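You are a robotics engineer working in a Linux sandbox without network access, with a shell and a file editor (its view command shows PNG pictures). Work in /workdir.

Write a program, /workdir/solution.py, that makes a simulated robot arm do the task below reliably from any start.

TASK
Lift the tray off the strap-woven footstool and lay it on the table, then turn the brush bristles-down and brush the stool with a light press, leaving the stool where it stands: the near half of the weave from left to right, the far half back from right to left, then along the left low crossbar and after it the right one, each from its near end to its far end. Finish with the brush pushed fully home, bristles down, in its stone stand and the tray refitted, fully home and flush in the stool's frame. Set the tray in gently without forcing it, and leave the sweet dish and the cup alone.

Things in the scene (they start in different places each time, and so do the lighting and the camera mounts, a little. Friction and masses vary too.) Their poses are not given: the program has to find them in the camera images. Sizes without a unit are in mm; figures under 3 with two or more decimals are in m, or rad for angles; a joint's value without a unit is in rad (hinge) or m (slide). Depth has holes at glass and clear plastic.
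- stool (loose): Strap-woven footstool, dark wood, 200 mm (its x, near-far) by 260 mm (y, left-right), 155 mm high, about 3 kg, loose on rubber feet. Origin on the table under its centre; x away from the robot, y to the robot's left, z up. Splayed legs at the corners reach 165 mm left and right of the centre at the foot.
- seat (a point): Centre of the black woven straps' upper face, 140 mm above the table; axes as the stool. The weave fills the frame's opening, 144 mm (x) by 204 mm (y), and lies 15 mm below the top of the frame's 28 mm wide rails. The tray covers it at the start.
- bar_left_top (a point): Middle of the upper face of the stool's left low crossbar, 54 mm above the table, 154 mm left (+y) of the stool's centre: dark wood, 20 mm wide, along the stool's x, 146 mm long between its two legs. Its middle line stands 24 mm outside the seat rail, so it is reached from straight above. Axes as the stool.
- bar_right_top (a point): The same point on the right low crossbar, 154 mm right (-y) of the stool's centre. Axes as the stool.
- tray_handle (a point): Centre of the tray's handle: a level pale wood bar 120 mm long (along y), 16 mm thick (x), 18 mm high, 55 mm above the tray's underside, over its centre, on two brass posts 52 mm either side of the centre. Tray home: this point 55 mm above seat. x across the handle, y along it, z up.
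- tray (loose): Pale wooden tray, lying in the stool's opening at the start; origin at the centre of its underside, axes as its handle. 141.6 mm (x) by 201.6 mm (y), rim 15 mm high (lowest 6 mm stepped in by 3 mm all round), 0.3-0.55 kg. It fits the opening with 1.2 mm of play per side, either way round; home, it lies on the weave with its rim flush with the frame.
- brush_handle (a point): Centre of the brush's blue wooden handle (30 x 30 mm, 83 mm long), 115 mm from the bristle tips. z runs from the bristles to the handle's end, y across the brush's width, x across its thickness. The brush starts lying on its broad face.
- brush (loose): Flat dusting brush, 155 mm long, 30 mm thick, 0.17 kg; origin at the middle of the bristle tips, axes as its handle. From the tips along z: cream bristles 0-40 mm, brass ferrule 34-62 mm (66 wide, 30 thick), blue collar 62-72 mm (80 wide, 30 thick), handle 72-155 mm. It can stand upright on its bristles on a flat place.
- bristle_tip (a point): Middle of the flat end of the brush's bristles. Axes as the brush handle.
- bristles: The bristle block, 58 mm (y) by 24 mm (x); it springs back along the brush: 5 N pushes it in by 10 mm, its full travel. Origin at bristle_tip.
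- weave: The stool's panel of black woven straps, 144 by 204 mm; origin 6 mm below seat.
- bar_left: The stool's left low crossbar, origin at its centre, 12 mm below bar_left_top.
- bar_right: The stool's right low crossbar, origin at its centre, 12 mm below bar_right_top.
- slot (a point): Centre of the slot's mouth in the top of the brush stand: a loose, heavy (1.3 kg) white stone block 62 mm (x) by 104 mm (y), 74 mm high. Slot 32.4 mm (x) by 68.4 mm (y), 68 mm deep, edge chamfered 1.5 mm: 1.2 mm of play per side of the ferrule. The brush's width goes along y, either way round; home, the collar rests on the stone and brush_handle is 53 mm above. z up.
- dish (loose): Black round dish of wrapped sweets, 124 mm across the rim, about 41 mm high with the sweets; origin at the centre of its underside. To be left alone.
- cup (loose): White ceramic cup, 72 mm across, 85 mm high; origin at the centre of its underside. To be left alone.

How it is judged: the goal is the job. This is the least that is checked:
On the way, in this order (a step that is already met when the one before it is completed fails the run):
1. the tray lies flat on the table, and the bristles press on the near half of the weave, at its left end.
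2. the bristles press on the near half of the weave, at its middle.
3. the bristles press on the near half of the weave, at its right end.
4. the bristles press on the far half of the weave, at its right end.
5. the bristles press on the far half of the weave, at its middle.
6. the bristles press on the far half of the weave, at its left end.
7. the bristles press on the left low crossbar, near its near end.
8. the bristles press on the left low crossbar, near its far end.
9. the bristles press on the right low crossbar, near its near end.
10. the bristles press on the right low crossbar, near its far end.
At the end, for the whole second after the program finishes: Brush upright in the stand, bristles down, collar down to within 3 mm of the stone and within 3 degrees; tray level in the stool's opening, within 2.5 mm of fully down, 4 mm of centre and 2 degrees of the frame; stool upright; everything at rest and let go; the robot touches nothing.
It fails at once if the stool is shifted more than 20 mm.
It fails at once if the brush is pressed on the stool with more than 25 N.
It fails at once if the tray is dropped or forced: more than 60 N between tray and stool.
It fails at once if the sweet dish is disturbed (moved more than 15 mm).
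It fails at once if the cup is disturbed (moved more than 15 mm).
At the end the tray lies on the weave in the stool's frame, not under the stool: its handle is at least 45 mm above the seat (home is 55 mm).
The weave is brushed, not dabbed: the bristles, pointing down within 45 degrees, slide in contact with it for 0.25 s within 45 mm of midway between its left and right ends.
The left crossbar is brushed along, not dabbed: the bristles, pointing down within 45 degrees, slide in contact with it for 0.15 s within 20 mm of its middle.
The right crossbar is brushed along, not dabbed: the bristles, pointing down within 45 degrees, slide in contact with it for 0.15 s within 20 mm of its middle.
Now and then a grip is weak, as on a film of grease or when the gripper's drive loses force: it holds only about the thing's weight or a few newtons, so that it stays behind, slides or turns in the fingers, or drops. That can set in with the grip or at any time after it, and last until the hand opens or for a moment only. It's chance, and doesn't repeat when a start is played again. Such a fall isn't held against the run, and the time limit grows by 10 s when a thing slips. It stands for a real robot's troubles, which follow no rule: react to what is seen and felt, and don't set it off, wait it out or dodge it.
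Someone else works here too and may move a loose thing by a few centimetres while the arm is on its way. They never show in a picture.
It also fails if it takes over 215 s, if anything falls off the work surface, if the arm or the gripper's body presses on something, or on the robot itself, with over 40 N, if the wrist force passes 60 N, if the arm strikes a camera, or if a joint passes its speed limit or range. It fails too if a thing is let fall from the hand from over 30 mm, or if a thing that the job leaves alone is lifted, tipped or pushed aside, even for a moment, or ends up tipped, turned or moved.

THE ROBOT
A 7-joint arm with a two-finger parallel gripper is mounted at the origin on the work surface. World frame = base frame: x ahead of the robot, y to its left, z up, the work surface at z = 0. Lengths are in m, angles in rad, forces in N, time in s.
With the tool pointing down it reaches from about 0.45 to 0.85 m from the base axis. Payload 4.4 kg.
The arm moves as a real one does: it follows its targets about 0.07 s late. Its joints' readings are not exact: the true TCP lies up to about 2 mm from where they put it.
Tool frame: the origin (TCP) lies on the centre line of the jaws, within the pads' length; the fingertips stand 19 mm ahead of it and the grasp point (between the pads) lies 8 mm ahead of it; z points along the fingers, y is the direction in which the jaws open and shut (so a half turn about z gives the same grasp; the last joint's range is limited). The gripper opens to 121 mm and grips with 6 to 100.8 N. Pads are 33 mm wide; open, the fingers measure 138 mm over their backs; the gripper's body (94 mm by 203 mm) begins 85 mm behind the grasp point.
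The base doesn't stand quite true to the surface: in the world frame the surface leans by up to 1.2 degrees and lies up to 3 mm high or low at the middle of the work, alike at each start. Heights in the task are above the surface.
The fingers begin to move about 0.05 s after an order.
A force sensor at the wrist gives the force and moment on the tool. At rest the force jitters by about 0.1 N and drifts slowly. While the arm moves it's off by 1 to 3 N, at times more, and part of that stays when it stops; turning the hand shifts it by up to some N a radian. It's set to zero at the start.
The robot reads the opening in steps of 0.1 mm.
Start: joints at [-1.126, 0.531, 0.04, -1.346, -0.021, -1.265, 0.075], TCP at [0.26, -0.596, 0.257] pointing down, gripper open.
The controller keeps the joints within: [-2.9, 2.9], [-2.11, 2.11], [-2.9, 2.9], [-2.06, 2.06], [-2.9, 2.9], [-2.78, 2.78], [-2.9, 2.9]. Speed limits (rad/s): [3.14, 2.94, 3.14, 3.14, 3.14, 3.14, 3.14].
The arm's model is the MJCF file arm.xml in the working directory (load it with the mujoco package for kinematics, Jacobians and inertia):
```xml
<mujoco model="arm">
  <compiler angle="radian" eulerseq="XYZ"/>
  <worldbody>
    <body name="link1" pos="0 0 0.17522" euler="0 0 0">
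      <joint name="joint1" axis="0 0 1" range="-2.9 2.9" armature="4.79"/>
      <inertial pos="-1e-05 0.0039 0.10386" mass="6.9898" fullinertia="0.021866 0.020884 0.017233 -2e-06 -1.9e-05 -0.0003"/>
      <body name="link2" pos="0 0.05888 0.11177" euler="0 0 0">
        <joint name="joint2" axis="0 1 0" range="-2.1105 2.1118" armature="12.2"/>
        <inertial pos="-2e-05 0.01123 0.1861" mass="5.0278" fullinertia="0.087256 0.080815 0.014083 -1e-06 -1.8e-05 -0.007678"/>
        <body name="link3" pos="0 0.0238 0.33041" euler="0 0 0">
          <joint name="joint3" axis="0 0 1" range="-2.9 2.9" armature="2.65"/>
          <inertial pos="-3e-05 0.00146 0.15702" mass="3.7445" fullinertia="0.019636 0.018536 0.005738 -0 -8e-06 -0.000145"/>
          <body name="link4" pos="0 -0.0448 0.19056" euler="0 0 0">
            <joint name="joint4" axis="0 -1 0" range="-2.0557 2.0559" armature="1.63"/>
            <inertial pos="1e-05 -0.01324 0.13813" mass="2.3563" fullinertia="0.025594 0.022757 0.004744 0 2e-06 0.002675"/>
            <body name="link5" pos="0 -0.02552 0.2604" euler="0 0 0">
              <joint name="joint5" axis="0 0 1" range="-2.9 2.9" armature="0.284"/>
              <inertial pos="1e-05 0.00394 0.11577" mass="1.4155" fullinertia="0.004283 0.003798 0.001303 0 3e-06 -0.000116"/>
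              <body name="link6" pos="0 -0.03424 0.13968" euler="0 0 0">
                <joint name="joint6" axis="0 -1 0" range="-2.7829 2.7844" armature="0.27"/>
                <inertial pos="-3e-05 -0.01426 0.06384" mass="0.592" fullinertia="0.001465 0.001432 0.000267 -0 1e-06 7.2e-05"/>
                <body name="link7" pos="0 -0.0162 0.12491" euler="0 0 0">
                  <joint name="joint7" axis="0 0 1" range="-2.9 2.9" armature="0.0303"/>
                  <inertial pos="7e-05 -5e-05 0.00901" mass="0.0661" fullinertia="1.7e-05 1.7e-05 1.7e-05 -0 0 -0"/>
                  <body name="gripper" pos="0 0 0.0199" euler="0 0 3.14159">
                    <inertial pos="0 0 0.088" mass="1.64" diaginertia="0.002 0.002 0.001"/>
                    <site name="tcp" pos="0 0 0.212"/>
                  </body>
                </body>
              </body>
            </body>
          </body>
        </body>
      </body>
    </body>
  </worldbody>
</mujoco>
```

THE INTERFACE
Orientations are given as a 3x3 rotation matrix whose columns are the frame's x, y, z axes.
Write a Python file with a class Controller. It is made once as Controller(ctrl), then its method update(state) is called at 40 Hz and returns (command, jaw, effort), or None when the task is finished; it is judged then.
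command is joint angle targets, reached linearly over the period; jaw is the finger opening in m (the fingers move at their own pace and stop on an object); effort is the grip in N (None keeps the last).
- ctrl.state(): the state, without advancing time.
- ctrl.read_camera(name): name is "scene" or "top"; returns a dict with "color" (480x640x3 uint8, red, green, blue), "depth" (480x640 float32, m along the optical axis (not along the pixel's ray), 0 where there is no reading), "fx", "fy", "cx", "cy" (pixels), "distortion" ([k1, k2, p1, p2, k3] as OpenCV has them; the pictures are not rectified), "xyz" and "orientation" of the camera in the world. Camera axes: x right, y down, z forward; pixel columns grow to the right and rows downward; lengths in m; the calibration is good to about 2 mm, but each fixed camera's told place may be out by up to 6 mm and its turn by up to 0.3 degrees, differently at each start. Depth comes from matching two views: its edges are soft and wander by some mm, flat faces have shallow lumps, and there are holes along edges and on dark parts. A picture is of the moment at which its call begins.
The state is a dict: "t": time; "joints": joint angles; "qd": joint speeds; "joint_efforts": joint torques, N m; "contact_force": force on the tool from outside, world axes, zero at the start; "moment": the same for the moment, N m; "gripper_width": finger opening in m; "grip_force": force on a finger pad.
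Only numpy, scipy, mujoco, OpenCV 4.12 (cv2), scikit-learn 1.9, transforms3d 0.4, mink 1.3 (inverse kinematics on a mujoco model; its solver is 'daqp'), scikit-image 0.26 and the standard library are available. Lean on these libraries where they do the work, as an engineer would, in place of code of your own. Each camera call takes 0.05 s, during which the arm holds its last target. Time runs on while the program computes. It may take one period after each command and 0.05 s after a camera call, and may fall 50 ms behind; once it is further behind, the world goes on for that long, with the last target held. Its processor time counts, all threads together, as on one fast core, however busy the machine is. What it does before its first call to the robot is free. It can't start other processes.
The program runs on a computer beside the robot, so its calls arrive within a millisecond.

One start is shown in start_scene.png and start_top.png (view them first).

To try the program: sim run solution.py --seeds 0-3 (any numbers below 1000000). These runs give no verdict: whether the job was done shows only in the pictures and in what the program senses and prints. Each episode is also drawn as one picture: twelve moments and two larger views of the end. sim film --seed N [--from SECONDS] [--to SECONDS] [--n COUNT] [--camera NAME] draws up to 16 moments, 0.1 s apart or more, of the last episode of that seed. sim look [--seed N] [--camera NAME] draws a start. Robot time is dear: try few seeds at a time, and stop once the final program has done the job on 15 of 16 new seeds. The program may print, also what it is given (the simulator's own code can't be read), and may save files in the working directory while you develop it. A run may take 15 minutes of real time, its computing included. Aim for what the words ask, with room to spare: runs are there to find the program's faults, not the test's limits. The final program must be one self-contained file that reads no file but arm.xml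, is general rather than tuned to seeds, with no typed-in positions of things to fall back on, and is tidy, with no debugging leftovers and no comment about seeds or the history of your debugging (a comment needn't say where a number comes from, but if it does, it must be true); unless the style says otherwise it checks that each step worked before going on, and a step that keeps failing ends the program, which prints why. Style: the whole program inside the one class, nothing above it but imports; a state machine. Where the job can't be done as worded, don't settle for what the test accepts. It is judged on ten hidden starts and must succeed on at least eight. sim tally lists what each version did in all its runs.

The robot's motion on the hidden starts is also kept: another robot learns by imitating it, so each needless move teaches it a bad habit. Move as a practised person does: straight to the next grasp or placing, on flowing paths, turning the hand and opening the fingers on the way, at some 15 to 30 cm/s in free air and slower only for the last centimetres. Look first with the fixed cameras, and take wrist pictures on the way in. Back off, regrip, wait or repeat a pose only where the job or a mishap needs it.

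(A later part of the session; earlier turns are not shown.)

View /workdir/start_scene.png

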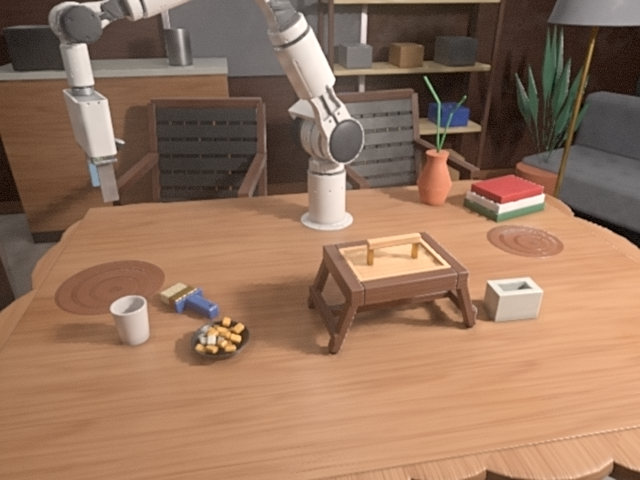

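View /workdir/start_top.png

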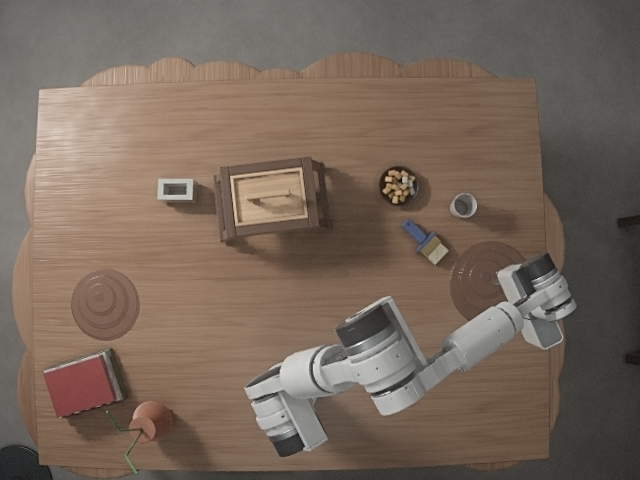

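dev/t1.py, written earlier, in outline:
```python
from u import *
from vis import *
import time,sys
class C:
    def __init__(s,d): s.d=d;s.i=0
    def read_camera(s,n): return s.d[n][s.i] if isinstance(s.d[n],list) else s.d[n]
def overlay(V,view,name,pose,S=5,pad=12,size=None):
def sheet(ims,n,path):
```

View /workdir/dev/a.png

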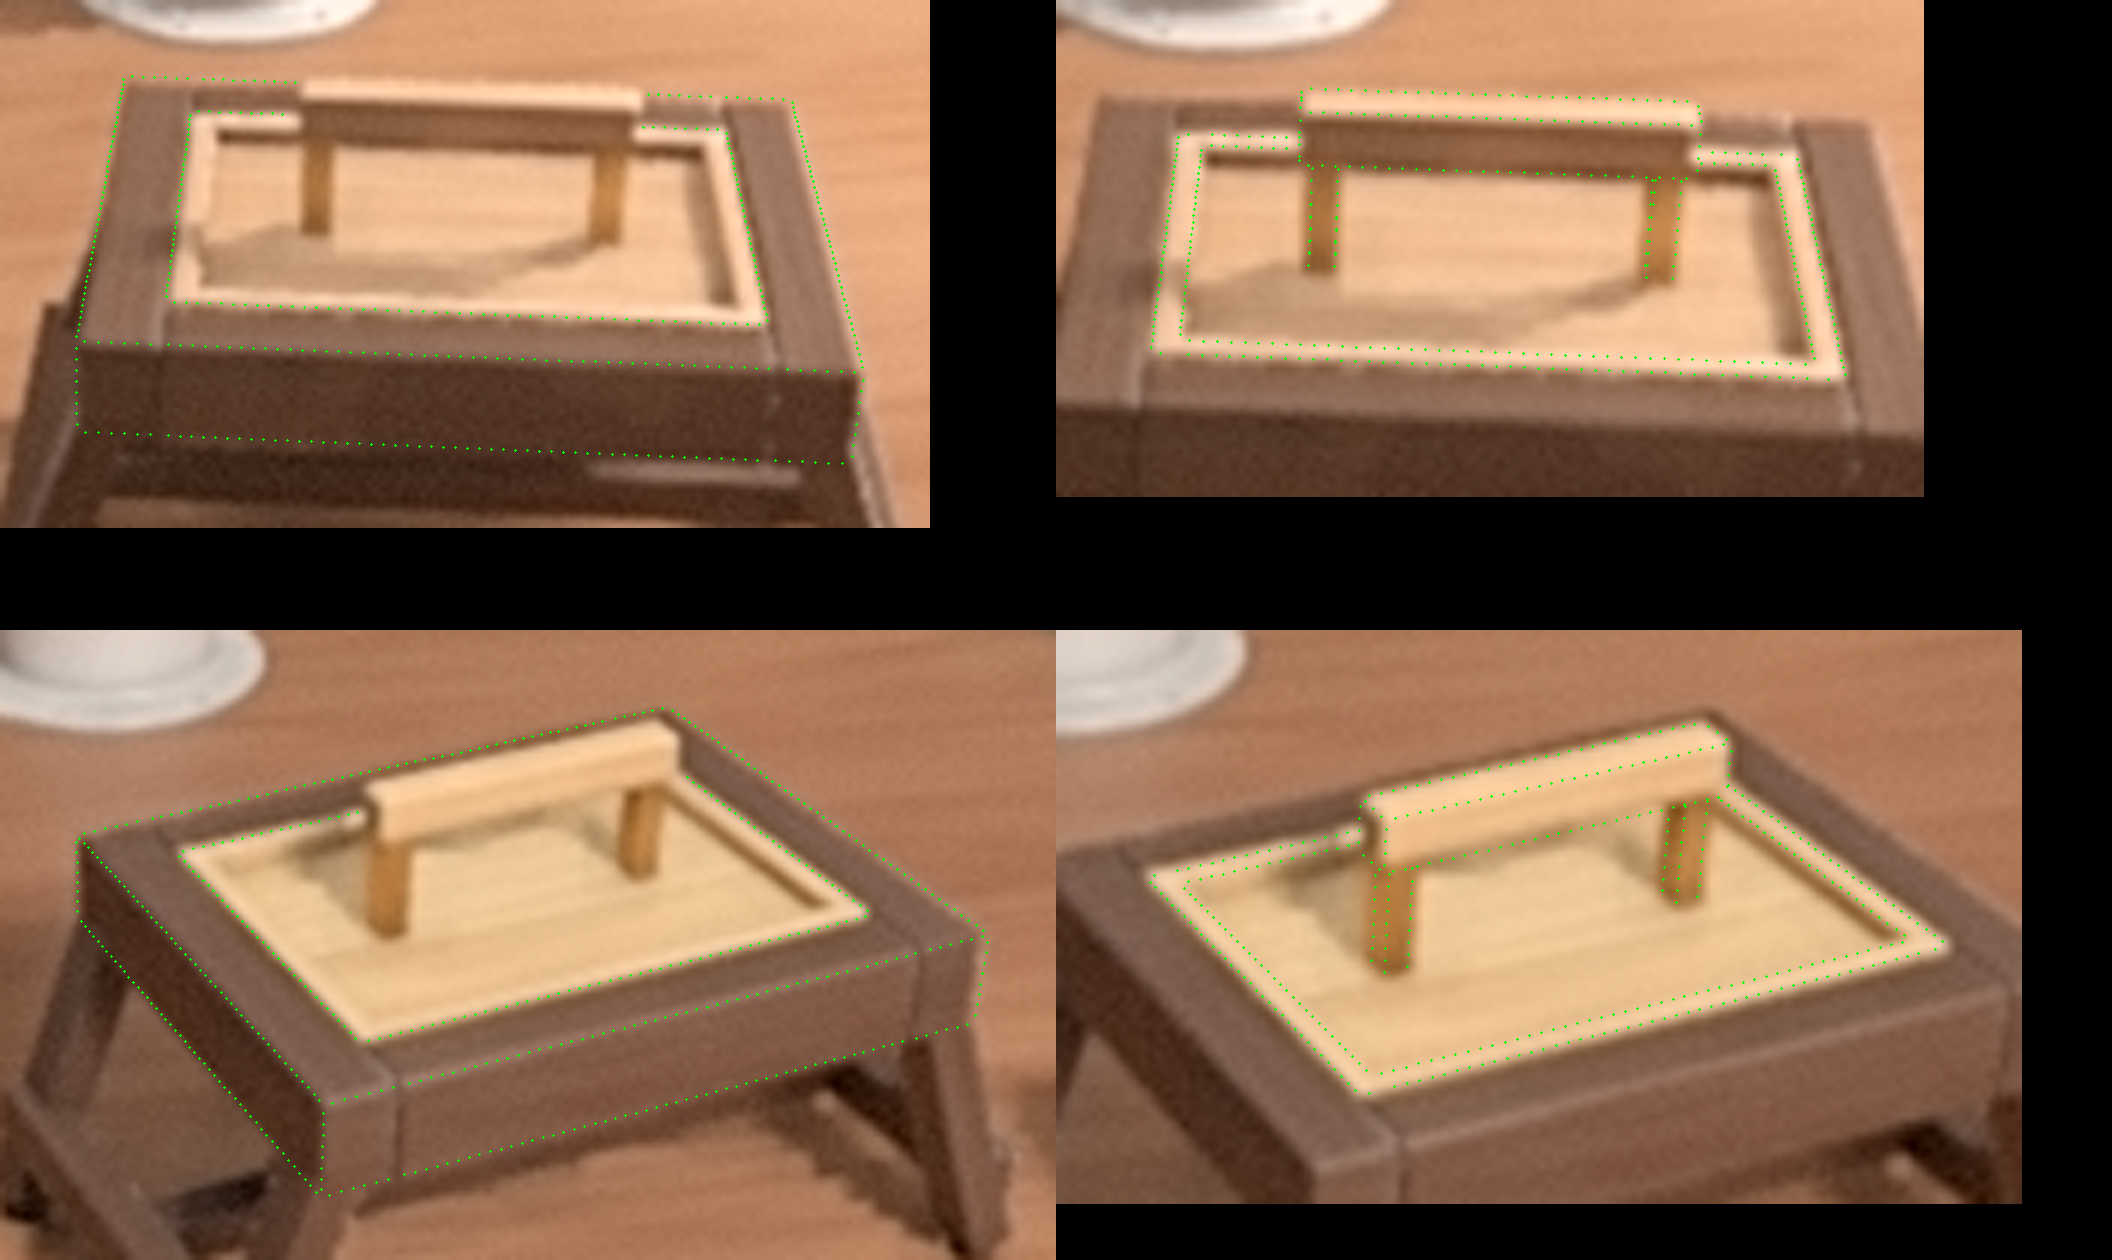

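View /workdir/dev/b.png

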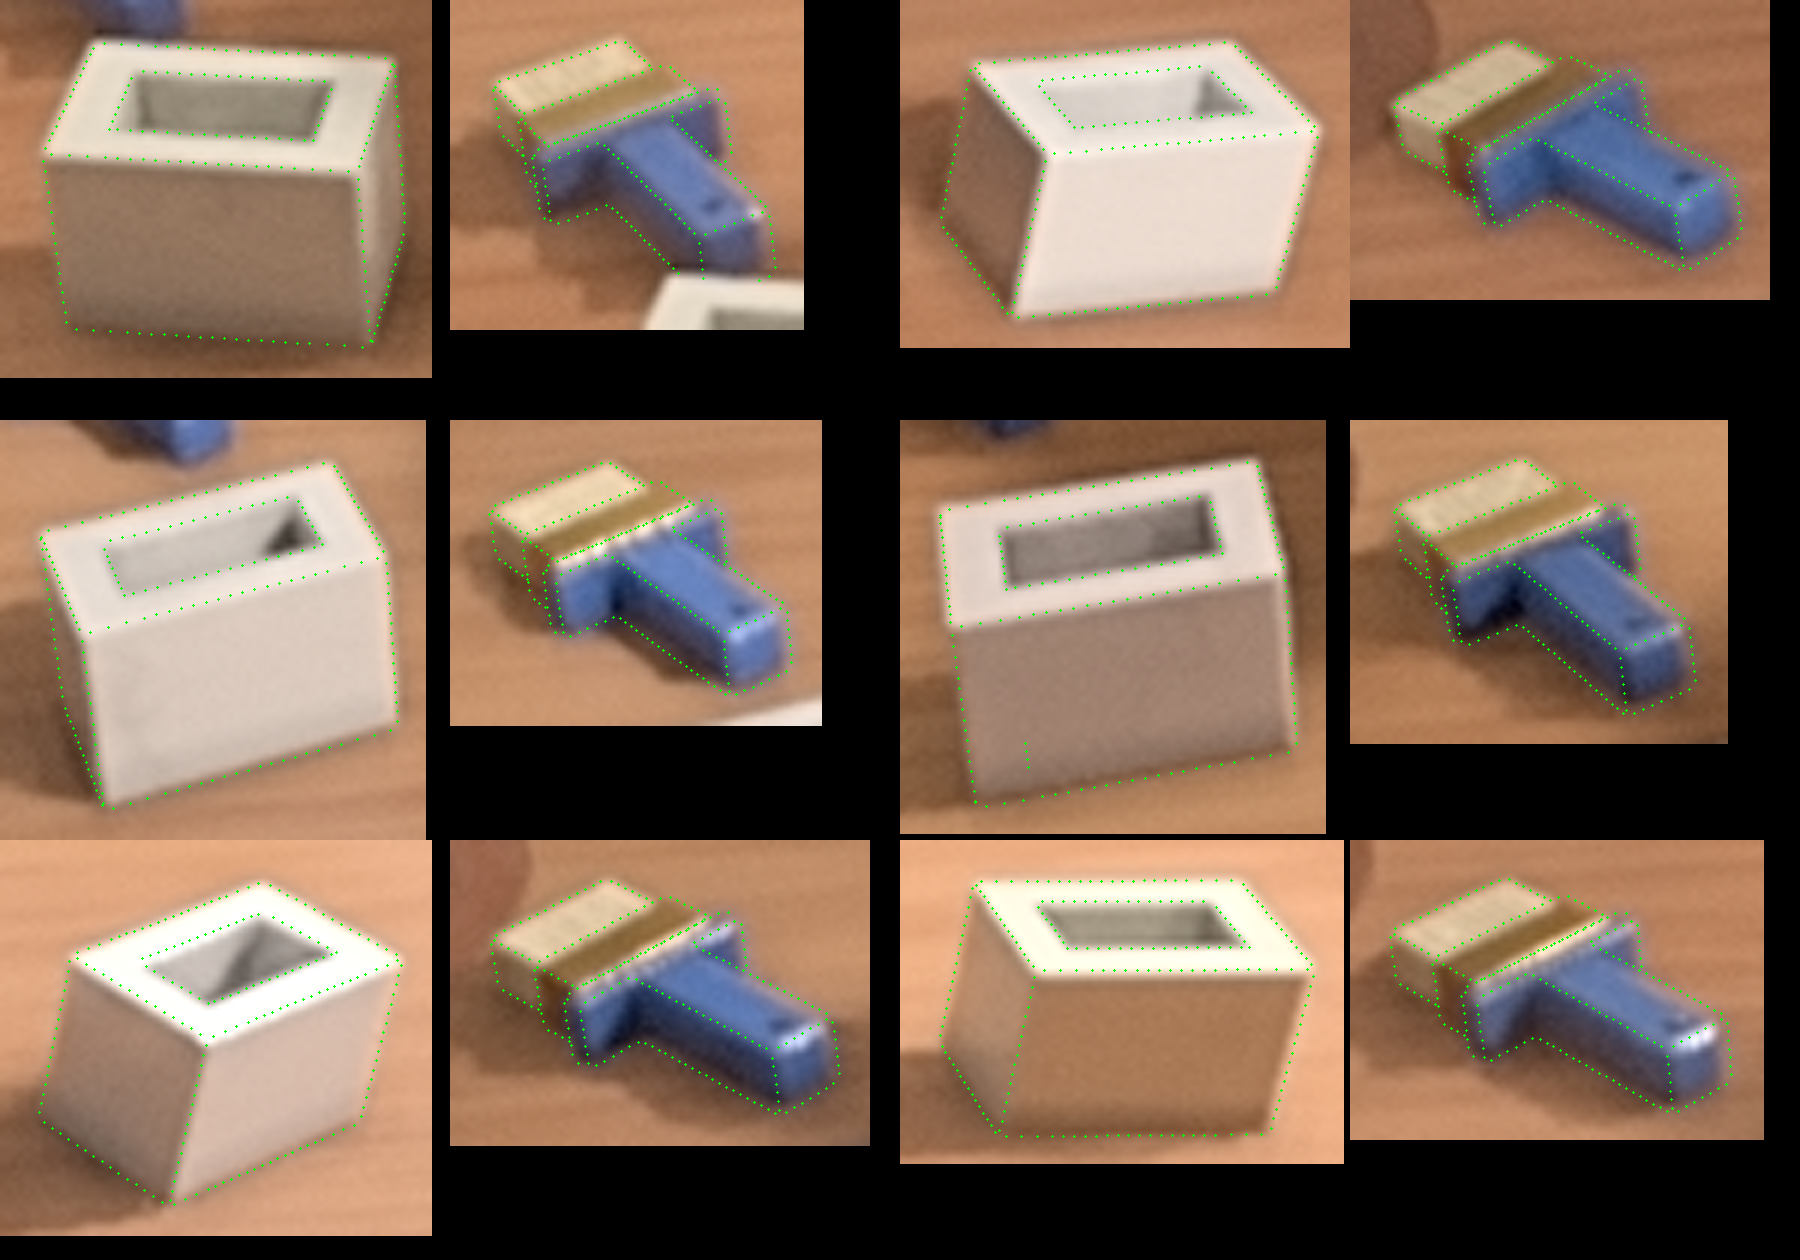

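```bash
cd /workdir/dev; cat > t2.py <<'E'
from t1 import *
import mujoco
m=mujoco.MjModel.from_xml_path('../arm.xml');d=mujoco.MjData(m)
def fk(q):
    d.qpos[:]=q;mujoco.mj_kinematics(m,d);T=np.eye(4);T[:3,:3]=d.site_xmat.reshape(3,3);T[:3,3]=d.site_xpos[0];return T
if __name__=='__main__':
  log,pics=pickle.load(open('ex.pkl','rb'))
  ims=[]
  for p in pics:
    V=Vis(C(p));sc=V.picture('scene');w=p['st']['gripper_width']*500;T=fk(p['st']['joints'])
    fing=[(-16.5,16.5,w,w+8.5,-60,19),(-16.5,16.5,-w-8.5,-w,-60,19)]
    V.models['f']=V.make_model(fing);V.models['h']=V.make_model(fing+[(-33,33,-101.5,101.5,-205,-80)])
    T2,q=V.refine([sc],'h',T,[.01,.01,.01,1e-4,1e-4,1e-4],(6,4,3,2,2))
    print((T2-T)[:3,3]*1e3,V.dbg[1:])
    ims.append(overlay(V,sc,'h',T2,3.6,14))
    P=V.apply(np.linalg.inv(T2),V.cloud(sc,1)[0])*1e3
    b=P[(abs(P[:,0])<70)&(abs(P[:,1])<120)&(P[:,2]>-185)&(P[:,2]<-100)]
    a=b[abs(b[:,1])<80];c=b[abs(b[:,0])<20]
    print('   x',np.percentile(a[:,0],[10,50,90]) ,'y',np.percentile(c[:,1],[10,50,90]) if len(c) else '')
  sheet(ims,3,'a.png')
E
python t2.py
```

View /workdir/dev/a.png

```text
[-3.2 -0.9  7.1] ([(0.56, 433), (0.57, 373)], np.float64(-0.024870552775620516))
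   x [29.2 31.8 33.4] y [-104.5 -102.6 -100.4]
[-2.  -2.7  5.7] ([(0.81, 131), (0.52, 354)], np.float64(0.0036838420820243523))
   x [28.4 30.8 32. ] y [-102.8 -101.4  -99.9]
[-4.2 -1.8  4.7] ([(0.85, 363), (0.45, 387)], np.float64(-0.006818596140635369))
   x [31.3 33.  34.7] y [-105.7   96.8   99. ]
[-4.4 -2.2  5.1] ([(0.88, 351), (0.53, 394)], np.float64(0.005275465434804352))
   x [31.3 33.  34.8] y [-102.5   96.7   99.5]
[-2.5  0.5  4.5] ([(0.72, 443), (0.57, 394)], np.float64(-0.017168196925444777))
   x [31.2 32.8 34.3] y [-103.8 -102.  -100. ]
[-2.3 -5.   4. ] ([(0.73, 109), (0.43, 321)], np.float64(0.04872369200696916))
   x [-42.3 -30.7 -27. ] y [-103.2 -101.3  -99.2]
```

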